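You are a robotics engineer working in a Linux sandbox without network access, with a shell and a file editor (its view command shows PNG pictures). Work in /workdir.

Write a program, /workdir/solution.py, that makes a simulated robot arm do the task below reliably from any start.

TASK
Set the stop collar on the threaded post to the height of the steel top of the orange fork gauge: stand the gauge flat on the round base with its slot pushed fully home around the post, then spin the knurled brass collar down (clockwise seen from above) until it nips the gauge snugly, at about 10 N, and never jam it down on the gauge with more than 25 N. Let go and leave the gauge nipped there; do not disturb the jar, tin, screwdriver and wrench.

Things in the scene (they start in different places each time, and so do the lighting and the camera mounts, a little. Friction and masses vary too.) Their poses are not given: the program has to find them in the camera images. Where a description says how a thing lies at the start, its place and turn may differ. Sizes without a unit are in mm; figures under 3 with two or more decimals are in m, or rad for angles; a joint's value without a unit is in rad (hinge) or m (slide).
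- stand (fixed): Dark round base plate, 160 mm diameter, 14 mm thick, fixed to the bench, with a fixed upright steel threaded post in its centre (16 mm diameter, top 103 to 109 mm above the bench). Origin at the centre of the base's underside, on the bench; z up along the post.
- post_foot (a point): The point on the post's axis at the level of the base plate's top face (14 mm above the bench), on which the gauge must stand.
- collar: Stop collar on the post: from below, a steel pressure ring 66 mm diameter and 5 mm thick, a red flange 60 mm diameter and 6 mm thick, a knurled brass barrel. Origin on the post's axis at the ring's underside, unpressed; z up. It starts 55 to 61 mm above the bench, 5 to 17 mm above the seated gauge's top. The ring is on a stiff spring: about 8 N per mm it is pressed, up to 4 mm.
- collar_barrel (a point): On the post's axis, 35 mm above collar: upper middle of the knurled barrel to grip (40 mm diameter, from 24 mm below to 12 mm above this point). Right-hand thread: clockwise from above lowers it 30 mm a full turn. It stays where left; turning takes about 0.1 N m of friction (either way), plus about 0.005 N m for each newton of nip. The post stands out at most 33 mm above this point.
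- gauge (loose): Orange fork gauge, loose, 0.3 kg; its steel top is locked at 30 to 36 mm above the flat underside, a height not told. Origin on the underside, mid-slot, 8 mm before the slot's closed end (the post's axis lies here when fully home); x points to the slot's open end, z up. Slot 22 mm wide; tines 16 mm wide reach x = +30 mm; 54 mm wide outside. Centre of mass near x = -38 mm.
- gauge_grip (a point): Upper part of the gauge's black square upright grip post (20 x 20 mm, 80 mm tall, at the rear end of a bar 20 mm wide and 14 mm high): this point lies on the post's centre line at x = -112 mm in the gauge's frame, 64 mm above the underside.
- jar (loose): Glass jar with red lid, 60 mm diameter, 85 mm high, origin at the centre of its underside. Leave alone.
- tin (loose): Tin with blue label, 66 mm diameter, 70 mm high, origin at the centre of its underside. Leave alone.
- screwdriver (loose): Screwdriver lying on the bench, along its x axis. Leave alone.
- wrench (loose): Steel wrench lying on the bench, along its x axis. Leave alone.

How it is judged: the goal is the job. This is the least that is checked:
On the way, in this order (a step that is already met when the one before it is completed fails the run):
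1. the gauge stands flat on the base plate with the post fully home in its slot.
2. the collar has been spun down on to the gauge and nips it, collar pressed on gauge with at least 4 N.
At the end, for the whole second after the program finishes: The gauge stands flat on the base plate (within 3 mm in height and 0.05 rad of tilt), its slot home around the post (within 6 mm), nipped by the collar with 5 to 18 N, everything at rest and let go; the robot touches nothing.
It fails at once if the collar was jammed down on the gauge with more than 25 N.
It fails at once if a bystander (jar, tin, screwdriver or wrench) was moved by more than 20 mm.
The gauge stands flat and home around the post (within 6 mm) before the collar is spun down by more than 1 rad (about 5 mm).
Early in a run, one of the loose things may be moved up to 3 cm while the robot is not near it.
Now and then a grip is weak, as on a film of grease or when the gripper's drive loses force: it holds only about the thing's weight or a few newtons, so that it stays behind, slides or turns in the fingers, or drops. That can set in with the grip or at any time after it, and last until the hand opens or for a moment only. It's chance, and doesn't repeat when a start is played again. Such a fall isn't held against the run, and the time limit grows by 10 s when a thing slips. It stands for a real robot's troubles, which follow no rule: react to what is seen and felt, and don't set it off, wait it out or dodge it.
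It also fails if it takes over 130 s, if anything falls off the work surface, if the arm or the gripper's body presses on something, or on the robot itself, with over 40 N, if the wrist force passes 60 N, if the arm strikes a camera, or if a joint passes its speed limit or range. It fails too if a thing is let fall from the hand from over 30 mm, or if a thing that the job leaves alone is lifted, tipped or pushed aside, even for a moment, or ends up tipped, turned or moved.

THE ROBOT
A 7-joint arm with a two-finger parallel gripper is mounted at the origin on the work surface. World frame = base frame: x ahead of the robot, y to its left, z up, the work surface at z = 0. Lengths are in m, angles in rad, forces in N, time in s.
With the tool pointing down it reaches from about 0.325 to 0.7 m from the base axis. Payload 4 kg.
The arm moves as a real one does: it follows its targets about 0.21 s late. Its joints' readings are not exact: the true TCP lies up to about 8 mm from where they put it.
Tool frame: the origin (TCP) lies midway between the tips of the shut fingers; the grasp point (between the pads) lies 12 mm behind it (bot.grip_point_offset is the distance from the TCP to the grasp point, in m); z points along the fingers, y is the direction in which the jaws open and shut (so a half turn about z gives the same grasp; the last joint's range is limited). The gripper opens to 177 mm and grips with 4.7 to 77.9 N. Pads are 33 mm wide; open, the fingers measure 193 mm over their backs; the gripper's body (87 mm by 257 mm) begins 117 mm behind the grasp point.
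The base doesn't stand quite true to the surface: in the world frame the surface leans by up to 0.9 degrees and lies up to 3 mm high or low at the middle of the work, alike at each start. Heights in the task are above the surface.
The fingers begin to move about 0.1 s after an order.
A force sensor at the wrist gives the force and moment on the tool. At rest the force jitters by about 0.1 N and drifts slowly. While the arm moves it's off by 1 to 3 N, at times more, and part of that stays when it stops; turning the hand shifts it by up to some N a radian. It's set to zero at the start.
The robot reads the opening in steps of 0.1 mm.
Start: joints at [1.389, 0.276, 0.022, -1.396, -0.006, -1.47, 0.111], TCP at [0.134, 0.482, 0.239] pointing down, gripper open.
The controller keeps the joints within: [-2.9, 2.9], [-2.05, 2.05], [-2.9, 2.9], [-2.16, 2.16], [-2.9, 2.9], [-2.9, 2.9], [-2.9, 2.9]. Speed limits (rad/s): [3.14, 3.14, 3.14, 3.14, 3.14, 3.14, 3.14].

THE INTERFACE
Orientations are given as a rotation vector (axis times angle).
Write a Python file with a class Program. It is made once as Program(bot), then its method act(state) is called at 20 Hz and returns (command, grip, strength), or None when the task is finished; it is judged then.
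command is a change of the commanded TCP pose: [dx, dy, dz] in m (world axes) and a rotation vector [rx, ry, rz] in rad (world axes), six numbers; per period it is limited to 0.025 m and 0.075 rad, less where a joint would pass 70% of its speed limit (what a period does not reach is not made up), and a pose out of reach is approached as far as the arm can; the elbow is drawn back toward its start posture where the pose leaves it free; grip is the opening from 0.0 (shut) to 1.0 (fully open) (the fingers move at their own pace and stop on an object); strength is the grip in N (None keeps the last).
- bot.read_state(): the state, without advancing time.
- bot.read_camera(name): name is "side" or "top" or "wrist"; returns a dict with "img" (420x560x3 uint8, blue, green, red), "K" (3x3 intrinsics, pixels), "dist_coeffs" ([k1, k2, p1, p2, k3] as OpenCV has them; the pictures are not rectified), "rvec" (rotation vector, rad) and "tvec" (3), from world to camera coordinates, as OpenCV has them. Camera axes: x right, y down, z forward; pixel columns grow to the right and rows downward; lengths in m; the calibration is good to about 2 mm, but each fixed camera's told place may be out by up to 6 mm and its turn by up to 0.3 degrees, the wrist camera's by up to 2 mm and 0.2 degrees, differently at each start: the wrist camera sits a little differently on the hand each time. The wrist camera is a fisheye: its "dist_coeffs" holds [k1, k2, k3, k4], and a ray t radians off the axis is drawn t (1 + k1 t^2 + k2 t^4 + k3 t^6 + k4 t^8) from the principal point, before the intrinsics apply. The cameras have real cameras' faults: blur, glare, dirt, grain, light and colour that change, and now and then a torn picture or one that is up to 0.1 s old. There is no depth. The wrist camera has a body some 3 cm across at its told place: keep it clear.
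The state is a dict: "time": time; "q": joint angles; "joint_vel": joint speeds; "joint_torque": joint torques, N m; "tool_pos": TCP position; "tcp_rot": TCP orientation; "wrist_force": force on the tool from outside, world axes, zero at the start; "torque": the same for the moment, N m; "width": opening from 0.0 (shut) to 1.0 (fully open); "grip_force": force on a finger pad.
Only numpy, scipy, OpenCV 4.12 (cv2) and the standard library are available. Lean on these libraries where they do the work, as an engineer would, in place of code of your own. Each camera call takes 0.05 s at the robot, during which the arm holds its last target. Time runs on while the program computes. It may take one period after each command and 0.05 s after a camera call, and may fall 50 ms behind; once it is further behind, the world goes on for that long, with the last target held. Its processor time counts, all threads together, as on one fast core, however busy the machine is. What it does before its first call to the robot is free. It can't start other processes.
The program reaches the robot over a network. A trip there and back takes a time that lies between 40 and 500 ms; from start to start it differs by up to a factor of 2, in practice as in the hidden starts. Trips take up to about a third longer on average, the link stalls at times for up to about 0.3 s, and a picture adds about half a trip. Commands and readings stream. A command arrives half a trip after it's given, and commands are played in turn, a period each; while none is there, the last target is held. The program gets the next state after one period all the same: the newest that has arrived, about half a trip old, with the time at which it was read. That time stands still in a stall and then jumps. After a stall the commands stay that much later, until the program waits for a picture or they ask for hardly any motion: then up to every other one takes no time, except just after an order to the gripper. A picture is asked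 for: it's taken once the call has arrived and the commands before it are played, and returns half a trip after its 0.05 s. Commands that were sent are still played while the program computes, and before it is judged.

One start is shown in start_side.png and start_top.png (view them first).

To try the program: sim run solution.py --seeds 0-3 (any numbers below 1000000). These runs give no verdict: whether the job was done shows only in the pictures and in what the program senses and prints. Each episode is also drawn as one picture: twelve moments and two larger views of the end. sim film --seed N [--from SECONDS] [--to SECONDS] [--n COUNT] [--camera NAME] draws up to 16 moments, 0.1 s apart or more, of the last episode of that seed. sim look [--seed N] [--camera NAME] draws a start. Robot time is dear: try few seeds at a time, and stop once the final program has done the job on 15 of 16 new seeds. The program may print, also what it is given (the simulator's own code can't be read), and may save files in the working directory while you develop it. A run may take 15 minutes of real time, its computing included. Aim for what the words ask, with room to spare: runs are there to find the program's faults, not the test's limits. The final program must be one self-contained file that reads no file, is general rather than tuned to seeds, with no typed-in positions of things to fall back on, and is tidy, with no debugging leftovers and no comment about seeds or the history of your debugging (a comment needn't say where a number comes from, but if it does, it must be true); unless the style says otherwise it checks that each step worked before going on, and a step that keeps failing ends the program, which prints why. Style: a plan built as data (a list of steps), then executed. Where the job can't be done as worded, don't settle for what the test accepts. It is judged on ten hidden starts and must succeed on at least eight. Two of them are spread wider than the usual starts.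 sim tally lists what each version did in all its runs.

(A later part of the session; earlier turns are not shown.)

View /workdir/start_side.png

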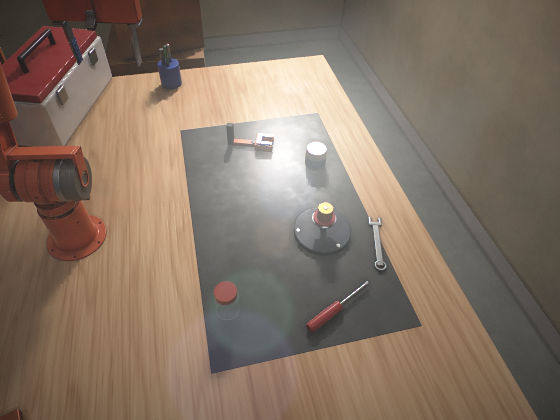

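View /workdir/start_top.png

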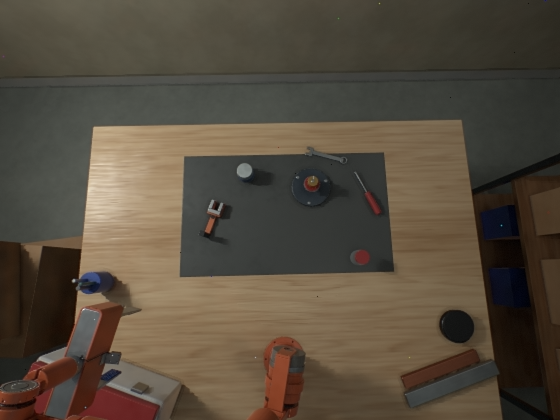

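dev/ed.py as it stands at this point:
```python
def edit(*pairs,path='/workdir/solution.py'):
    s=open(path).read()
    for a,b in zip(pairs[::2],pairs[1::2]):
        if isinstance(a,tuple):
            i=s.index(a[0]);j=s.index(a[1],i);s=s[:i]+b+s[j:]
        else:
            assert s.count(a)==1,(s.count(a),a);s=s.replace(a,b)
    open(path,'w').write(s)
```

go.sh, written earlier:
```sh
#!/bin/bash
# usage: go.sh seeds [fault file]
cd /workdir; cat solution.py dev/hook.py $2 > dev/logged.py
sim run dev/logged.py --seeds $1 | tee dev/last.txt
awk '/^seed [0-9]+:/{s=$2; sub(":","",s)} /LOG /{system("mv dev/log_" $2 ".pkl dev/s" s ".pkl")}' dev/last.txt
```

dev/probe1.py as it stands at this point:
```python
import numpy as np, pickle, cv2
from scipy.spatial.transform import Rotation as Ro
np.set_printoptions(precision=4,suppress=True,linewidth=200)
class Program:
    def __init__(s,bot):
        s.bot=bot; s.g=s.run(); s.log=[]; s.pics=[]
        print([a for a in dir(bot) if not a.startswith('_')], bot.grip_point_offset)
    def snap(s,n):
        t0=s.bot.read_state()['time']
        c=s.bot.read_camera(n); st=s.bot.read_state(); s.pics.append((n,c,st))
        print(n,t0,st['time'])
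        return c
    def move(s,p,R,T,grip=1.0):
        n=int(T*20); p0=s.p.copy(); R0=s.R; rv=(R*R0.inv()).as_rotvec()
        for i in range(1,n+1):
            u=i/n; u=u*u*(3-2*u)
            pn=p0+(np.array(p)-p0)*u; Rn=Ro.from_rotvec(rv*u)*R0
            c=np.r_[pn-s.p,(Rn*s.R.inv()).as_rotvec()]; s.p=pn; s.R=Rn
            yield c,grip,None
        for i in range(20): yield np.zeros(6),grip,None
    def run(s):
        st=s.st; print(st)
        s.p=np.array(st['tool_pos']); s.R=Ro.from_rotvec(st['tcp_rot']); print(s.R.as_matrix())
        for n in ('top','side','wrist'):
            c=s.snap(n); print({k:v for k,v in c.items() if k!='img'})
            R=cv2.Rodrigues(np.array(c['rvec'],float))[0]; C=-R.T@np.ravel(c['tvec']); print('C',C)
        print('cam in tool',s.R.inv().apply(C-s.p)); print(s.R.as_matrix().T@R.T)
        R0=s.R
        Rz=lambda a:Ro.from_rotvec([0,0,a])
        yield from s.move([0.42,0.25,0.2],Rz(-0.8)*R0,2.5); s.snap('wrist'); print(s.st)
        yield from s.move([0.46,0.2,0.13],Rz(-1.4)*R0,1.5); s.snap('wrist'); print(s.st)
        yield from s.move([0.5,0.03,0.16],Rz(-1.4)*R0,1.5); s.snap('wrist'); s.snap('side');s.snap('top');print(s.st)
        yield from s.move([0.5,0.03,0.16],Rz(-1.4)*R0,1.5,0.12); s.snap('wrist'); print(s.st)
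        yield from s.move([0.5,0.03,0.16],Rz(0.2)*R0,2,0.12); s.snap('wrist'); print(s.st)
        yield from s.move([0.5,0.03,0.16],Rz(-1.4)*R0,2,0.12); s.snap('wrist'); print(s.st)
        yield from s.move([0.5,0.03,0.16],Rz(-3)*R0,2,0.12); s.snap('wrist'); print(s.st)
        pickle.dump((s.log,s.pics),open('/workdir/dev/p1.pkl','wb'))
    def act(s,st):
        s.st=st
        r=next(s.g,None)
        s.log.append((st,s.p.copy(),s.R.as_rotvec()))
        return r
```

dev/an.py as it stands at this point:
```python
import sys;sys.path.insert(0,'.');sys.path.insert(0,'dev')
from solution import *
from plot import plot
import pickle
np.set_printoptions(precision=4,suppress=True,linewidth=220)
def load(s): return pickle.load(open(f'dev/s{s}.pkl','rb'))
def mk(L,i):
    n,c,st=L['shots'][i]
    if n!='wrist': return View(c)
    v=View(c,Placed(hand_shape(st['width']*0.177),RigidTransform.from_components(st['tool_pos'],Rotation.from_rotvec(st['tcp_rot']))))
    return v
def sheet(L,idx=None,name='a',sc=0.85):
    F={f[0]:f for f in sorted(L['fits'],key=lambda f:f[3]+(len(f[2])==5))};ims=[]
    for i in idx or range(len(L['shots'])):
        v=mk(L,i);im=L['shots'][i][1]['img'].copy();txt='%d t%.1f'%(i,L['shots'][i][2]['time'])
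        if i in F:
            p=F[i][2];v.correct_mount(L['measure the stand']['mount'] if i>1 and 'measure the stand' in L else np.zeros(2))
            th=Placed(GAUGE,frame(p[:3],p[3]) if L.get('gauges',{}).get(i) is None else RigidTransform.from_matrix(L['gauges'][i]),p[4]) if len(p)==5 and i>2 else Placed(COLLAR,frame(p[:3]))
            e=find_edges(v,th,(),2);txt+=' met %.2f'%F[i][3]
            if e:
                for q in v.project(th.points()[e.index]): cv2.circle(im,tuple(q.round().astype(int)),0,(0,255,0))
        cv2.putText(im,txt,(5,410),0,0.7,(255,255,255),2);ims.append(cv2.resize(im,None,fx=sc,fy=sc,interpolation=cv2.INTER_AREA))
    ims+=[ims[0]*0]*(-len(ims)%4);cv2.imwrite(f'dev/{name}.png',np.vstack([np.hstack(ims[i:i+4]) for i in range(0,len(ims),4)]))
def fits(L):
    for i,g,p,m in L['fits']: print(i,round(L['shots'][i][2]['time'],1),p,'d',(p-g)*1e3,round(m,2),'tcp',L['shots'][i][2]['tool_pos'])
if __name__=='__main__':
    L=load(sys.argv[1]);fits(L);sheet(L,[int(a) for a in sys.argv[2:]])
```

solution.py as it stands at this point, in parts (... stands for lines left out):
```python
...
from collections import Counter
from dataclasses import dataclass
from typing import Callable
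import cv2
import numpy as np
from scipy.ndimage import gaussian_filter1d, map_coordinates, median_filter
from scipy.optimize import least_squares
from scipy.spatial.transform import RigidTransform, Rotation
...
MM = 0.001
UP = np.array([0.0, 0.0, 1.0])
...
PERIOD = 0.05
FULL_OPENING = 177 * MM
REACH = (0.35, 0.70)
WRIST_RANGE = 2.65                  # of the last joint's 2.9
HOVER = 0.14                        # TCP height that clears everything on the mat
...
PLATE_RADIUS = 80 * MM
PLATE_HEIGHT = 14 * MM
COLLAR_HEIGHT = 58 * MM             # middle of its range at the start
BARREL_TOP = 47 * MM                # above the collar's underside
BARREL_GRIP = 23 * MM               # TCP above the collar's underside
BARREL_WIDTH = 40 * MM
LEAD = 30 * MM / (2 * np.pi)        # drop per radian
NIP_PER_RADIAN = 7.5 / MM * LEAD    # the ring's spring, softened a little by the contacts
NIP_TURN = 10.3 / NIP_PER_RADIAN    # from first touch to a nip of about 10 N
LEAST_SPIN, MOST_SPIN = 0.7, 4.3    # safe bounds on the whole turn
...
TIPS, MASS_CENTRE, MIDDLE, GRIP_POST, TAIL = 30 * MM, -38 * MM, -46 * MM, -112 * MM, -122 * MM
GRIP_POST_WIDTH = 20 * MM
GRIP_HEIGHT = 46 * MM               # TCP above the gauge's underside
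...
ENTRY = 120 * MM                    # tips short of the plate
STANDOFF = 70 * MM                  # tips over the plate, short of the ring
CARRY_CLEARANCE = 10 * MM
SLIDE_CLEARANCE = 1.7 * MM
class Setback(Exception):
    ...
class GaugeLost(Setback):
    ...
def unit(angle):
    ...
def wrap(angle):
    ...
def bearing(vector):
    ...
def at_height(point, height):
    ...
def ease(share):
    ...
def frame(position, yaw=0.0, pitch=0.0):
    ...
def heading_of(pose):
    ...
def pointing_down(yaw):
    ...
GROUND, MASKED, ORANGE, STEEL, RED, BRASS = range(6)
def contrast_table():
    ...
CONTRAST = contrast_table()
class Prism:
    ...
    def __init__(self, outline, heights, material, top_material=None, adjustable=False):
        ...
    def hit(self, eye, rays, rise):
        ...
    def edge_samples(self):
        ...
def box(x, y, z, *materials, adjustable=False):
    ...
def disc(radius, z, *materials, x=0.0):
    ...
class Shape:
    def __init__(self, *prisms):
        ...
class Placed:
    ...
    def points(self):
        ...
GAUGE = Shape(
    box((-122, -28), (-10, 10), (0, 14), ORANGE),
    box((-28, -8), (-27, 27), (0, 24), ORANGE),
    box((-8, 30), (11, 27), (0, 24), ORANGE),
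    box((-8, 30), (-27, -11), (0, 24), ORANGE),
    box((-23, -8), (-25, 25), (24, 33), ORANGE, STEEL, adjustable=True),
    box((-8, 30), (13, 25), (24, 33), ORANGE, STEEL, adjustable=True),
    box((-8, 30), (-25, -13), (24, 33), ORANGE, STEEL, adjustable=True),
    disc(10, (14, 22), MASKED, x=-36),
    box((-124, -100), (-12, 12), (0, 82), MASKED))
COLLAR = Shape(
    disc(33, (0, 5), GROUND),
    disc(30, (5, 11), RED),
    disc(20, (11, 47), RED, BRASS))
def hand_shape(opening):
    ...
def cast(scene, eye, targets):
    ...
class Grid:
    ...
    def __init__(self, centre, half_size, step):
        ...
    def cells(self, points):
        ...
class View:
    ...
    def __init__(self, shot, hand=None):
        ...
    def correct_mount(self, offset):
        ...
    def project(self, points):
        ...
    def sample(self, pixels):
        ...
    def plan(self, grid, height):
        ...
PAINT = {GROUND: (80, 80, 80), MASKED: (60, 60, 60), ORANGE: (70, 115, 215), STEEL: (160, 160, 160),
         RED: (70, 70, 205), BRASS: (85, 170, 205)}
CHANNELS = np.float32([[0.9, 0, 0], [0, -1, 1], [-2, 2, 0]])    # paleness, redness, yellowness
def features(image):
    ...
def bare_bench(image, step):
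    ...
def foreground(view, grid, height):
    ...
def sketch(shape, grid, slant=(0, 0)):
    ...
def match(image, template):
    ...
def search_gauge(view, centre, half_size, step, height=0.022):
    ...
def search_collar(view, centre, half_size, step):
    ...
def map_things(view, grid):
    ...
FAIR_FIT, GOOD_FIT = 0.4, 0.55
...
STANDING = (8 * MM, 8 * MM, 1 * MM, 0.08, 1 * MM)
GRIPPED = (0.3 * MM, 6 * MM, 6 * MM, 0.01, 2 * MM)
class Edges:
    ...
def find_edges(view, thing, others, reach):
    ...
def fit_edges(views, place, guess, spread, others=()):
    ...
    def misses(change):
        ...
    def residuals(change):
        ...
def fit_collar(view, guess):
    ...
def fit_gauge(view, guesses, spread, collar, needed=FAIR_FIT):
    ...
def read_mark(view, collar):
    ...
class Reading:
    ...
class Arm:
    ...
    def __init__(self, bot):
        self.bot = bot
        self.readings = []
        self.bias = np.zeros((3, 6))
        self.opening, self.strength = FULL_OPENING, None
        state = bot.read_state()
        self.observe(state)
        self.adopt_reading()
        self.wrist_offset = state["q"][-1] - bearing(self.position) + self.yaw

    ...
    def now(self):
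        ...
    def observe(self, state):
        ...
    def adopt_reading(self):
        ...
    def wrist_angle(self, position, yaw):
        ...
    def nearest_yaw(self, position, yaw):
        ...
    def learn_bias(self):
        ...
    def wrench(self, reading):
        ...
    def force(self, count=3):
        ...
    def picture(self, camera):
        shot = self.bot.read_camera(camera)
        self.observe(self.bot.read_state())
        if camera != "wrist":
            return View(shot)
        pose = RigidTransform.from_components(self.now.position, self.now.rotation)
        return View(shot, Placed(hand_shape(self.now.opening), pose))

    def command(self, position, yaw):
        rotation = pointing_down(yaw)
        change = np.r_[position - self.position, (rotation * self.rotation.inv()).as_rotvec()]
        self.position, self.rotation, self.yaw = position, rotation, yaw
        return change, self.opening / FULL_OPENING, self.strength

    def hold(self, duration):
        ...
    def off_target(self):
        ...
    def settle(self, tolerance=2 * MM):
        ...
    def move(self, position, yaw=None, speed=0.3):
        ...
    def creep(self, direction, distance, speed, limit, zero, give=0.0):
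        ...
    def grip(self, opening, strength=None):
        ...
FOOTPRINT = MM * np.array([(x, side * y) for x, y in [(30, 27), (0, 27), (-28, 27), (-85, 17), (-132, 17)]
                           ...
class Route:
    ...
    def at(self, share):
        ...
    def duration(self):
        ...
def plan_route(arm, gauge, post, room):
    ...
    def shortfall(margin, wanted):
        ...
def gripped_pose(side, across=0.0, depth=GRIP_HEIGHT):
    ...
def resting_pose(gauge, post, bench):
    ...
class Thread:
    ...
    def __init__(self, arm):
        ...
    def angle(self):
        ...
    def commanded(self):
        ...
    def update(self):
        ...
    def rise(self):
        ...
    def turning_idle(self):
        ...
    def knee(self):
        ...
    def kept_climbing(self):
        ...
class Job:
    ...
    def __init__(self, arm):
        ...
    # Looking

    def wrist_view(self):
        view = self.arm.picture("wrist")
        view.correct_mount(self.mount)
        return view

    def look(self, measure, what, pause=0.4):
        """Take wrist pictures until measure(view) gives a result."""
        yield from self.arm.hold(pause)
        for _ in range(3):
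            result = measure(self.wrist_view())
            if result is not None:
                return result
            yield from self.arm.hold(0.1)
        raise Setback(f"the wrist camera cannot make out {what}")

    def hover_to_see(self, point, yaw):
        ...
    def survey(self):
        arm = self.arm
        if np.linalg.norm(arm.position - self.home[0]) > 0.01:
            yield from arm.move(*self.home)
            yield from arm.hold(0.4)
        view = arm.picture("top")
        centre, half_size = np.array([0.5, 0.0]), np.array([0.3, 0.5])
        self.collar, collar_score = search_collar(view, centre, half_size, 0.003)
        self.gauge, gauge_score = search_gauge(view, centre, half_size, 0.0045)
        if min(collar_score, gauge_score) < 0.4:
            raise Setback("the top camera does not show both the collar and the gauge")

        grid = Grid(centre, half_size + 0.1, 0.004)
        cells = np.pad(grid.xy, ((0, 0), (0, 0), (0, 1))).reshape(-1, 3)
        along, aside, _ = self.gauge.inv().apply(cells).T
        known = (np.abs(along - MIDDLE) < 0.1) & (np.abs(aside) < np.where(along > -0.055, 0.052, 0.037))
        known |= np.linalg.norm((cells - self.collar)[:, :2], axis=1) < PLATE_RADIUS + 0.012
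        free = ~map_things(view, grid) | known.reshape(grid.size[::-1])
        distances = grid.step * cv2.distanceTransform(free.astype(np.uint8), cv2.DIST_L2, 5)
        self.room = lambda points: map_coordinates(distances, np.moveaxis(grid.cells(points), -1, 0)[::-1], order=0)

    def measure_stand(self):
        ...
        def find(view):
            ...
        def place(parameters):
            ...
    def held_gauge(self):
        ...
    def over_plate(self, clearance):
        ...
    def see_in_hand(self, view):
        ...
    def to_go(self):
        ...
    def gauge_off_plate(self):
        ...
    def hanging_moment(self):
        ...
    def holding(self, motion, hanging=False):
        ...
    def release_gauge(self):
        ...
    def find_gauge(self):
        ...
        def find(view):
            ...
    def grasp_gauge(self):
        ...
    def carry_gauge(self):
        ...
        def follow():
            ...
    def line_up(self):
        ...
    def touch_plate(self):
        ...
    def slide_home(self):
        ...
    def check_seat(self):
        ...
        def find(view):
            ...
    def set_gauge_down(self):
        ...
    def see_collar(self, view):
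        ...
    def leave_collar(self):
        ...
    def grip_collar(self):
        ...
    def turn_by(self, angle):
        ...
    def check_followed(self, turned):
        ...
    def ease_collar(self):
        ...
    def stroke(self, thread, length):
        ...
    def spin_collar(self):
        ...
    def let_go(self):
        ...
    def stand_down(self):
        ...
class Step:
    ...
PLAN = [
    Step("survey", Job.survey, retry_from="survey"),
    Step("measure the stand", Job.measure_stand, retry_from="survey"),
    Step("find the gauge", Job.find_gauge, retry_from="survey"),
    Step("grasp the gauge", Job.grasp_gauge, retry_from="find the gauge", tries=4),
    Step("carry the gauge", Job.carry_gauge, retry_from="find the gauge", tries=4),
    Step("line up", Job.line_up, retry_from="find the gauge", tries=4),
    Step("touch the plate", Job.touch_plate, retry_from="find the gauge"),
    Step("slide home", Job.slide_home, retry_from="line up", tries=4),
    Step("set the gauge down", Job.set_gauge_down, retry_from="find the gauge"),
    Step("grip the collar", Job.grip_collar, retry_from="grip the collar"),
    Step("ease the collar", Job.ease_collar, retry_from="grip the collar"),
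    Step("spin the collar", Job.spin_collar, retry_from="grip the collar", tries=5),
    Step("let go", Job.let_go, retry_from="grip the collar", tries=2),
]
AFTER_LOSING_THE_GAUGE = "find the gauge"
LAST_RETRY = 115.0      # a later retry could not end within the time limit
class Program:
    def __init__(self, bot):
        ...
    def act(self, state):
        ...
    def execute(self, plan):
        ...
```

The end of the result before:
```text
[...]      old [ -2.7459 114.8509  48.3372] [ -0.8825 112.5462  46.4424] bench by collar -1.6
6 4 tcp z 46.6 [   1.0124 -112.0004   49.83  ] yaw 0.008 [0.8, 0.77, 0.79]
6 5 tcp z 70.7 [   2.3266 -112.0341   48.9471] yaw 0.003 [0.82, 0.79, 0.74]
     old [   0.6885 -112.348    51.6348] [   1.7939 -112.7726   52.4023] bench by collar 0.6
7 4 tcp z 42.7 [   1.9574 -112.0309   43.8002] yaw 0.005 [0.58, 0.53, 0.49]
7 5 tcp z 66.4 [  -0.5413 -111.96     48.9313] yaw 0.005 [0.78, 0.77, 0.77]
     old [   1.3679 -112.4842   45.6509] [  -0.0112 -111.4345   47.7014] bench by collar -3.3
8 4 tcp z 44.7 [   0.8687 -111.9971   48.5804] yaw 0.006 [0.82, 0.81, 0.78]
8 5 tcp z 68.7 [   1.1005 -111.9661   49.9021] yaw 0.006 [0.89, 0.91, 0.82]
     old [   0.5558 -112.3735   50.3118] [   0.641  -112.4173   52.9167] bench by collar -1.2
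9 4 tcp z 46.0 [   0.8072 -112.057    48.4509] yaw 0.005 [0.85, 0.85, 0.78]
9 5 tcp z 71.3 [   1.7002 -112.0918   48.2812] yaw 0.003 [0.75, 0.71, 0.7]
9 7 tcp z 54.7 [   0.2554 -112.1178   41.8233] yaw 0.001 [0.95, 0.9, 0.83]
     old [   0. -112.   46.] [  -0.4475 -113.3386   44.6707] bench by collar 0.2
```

```bash
cd /workdir; cat > dev/t13.py <<'E'
from an import *
for s in range(10):
  L=load(s);X=[]
  for i,(n,c,st) in enumerate(L['shots'][:12]):
    if n=='wrist': v=mk(L,i);X.append(v.hand.pose.inv().apply(v.told_eye)*1e3)
  X=np.array(X);m=np.median(X,0);print(s,m,np.linalg.norm(X-m,axis=1).round(1))
E
python3 dev/t13.py
```

```text
0 [  68.111   -24.4799 -223.9054] [0.8 0.3 0.7 0.1 4.7 0.4 1.3 0.  0.1 0.1 0.2]
1 [  68.1869  -24.4465 -223.8357] [1.  0.1 0.5 0.  0.6 0.3 0.3 0.3 0.1 0.  0.1]
2 [  68.3721  -24.3798 -223.8627] [1.2 0.2 0.6 0.1 0.7 0.6 0.7 0.2 0.4 0.5]
3 [  68.2044  -24.413  -223.8121] [0.8 0.1 0.6 0.1 0.  0.3 0.3 0.3 0.5 0.1 0.5]
4 [  68.2266  -24.3803 -223.8145] [1.  0.4 0.9 0.  0.2 0.9 0.3 0.3 0.3 0.1 0.4]
5 [  68.339   -24.3871 -223.9079] [1.1 0.5 0.3 0.1 0.2 0.1 0.7 0.2 0.4 0.2 0.4]
6 [  68.1423  -24.4561 -223.8267] [0.7 0.1 0.5 0.2 0.4 0.3 0.3 0.2 0.1 0.7]
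7 [  68.2279  -24.5018 -223.8095] [1.  0.2 0.6 0.1 1.1 1.7 0.4 0.3 0.3 1.3]
8 [  68.2281  -24.3558 -223.8336] [1.2 0.1 0.3 0.1 0.5 0.2 0.7 0.3 0.  0.5]
9 [  68.2315  -24.4639 -223.818 ] [0.9 0.1 1.4 0.  1.  0.3 0.1 0.3 0.4 0.2 0. ]
```

```bash
cd /workdir; python3 - <<'E'
import sys;sys.path.insert(0,'/workdir/dev')
from ed import edit
edit(('        shot = self.bot.read_camera(camera)','    def command('),'''        """A view. The first from the wrist must be taken at rest: it ties the camera's pose to the hand's."""
        shot = self.bot.read_camera(camera)
        self.observe(self.bot.read_state())
        if camera != "wrist":
            return View(shot)
        to_camera = RigidTransform.from_components(np.ravel(shot["tvec"]), Rotation.from_rotvec(np.ravel(shot["rvec"])))
        if self.hand_in_camera is None:
            self.hand_in_camera = to_camera * RigidTransform.from_components(self.now.position, self.now.rotation)
        return View(shot, Placed(hand_shape(self.now.opening), to_camera.inv() * self.hand_in_camera))

''',
'        self.bias = np.zeros((3, 6))\n','        self.bias = np.zeros((3, 6))\n        self.hand_in_camera = None\n',
'        view = arm.picture("top")\n','        arm.picture("wrist")\n        view = arm.picture("top")\n',
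'pause=0.4)','pause=0.5)')
edit('and i>2','and i>3','if i>1 and','if i>2 and',path='/workdir/dev/an.py')
E
cat > dev/fA.py <<'E'
_F = dict(a=0, b=0, c=0)
def FAULT(p, r):
    name, t0 = LOG['steps'][-1]; t = p.arm.now.time; c, g, s = r
    if name.startswith('carry') and t > t0 + 0.8 and _F['a'] == 0: _F['a'] = 1; print('inject weak drive in carry', t)
    if _F['a'] == 1:
        if g > 0: _F['a'] = 2
        else: s = 4.7
    if name.startswith('spin') and _F['c'] == 0 and t > t0 + 4: _F['c'] = 1; _F['t'] = t; print('inject loose fingers in spin', t)
    if _F['c'] == 1:
        if g > 0 or t > _F['t'] + 0.8: _F['c'] = 2
        else: g = 0.043 / 0.177
    return c, g, s
E
cat > dev/fB.py <<'E'
_F = dict(b=0, c=0)
def FAULT(p, r):
    name, t0 = LOG['steps'][-1]; t = p.arm.now.time; c, g, s = r
    if name.startswith('slide') and t > t0 + 1.0 and _F['b'] == 0: _F['b'] = 1; print('inject drop in slide', t)
    if _F['b'] == 1:
        if g > 0: _F['b'] = 2
        else: g = 0.03 / 0.177
    if name.startswith('spin') and _F['c'] == 0: _F['c'] = 1; print('inject weak drive in spin', t)
    if _F['c'] == 1:
        if g > 0: _F['c'] = 2
        else: s = 4.7
    return c, g, s
E
dev/go.sh 10-11 dev/fA.py; dev/go.sh 12-13 dev/fB.py;  python3 dev/sum.py 10 11 12 13
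```

View /workdir/dev/a.png

```text
seed 10: ran (94.62 s, 2.74 s of it while the program computed)
  peaks (forces smoothed over 0.04 s; joint_speed as a share of its limit): {'wrist_N': 15.6, 'joint_speed': 0.41}
  printed:
    LOG 680108
    inject weak drive in carry 21.2417
    21.6 s, carry the gauge: the fingers are not shut squarely on the gauge
    inject loose fingers in spin 71.0
    72.5 s, spin the collar: the fingers slipped 0.18 rad on the barrel
    Done: spun 2.72 rad, to a nip of 10.3 N by the spring's travel.
    survey@0 measure@1 find@11 grasp@15 carry@20 find@22 grasp@30 carry@36 line@38 touch@40 slide@47 set@54 grip@59 ease@67 spin@67 grip@73 ease@78 spin@80 let@89
seed 11: ran (88.53 s, 2.71 s of it while the program computed)
  peaks (forces smoothed over 0.04 s; joint_speed as a share of its limit): {'wrist_N': 14.73, 'joint_speed': 0.46}
  printed:
    LOG 680110
    inject weak drive in carry 21.0667
    21.6 s, carry the gauge: the fingers are not shut squarely on the gauge
    inject loose fingers in spin 66.2167
    68.5 s, spin the collar: the fingers slipped 0.23 rad on the barrel
    Done: spun 1.75 rad, to a nip of 9.8 N by the spring's travel.
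    survey@0 measure@1 find@10 grasp@14 carry@20 find@22 grasp@31 carry@37 line@37 touch@40 slide@44 set@52 grip@57 ease@62 spin@62 grip@69 ease@74 spin@77 let@83
seed 10 drawn, picture: /workdir/pics/film_16_10.png
seed 11 drawn, picture: /workdir/pics/film_16_11.png
2 run
seed 12: ran (95.97 s, 2.78 s of it while the program computed)
  peaks (forces smoothed over 0.04 s; joint_speed as a share of its limit): {'wrist_N': 16.67, 'joint_speed': 0.4}
  printed:
    LOG 680127
    inject drop in slide 29.675
    30.1 s, slide home: the fingers are not shut squarely on the gauge
    inject weak drive in spin 65.025
    73.3 s, spin the collar: the fingers slipped 0.18 rad on the barrel
    Done: spun 3.27 rad, to a nip of 10.0 N by the spring's travel.
    survey@0 measure@1 find@10 grasp@12 carry@18 line@21 touch@25 slide@29 find@30 grasp@35 carry@41 line@41 touch@43 slide@48 set@56 grip@60 ease@65 spin@65 grip@73 ease@79 spin@81 let@91
seed 13: ran (108.89 s, 2.69 s of it while the program computed)
  peaks (forces smoothed over 0.04 s; joint_speed as a share of its limit): {'wrist_N': 15.79, 'joint_speed': 0.41}
  printed:
    LOG 680111
    inject drop in slide 32.3917
    33.0 s, slide home: the fingers are not shut squarely on the gauge
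    inject weak drive in spin 73.0167
    89.1 s, spin the collar: the fingers slipped 0.73 rad on the barrel
    Done: spun 3.23 rad, to a nip of 10.1 N by the spring's travel.
    survey@0 measure@1 find@11 grasp@14 carry@20 line@23 touch@27 slide@31 find@33 grasp@38 carry@44 line@44 touch@47 slide@53 set@60 grip@65 ease@73 spin@73 grip@89 ease@97 spin@99 let@103
seed 12 drawn, picture: /workdir/pics/film_18_12.png
seed 13 drawn, picture: /workdir/pics/film_18_13.png
2 run
10: seat [ 0.32   -0.7558] vs S [ 1.1194 -0.2757] togo -0.4 bench -0.1 -3.2 -2.1 mount [0.7114 2.1118] M 0.18 S [ 0.6635 -0.1701] END [ 0.5016 -1.5678] rot -0.008 minmet 0.71
11: seat [-0.7805 -1.771 ] vs S [-1.0647 -0.4546] togo -0.7 bench -1.7 0.4 0.6 mount [ 1.165  -0.1751] M 0.22 S [ 0.4417 -0.008 ] END [-0.2838 -2.0515] rot -0.001 minmet 0.78
12: seat [-0.6218 -1.8592] vs S [-0.5793 -0.6395] togo -0.2 bench 0.7 0.7 1.9 mount [-0.1693  0.8709] M 0.23 S [ 0.4381 -0.0356] END [ 0.0469 -1.8817] rot -0.002 minmet 0.79
13: seat [ 0.1677 -0.7268] vs S [0.3233 0.0391] togo 0.9 bench -1.9 -0.9 -0.4 mount [-0.1519 -0.576 ] M 0.24 S [ 0.6967 -0.0284] END [ 0.6136 -0.5942] rot 0.002 minmet 0.69
```

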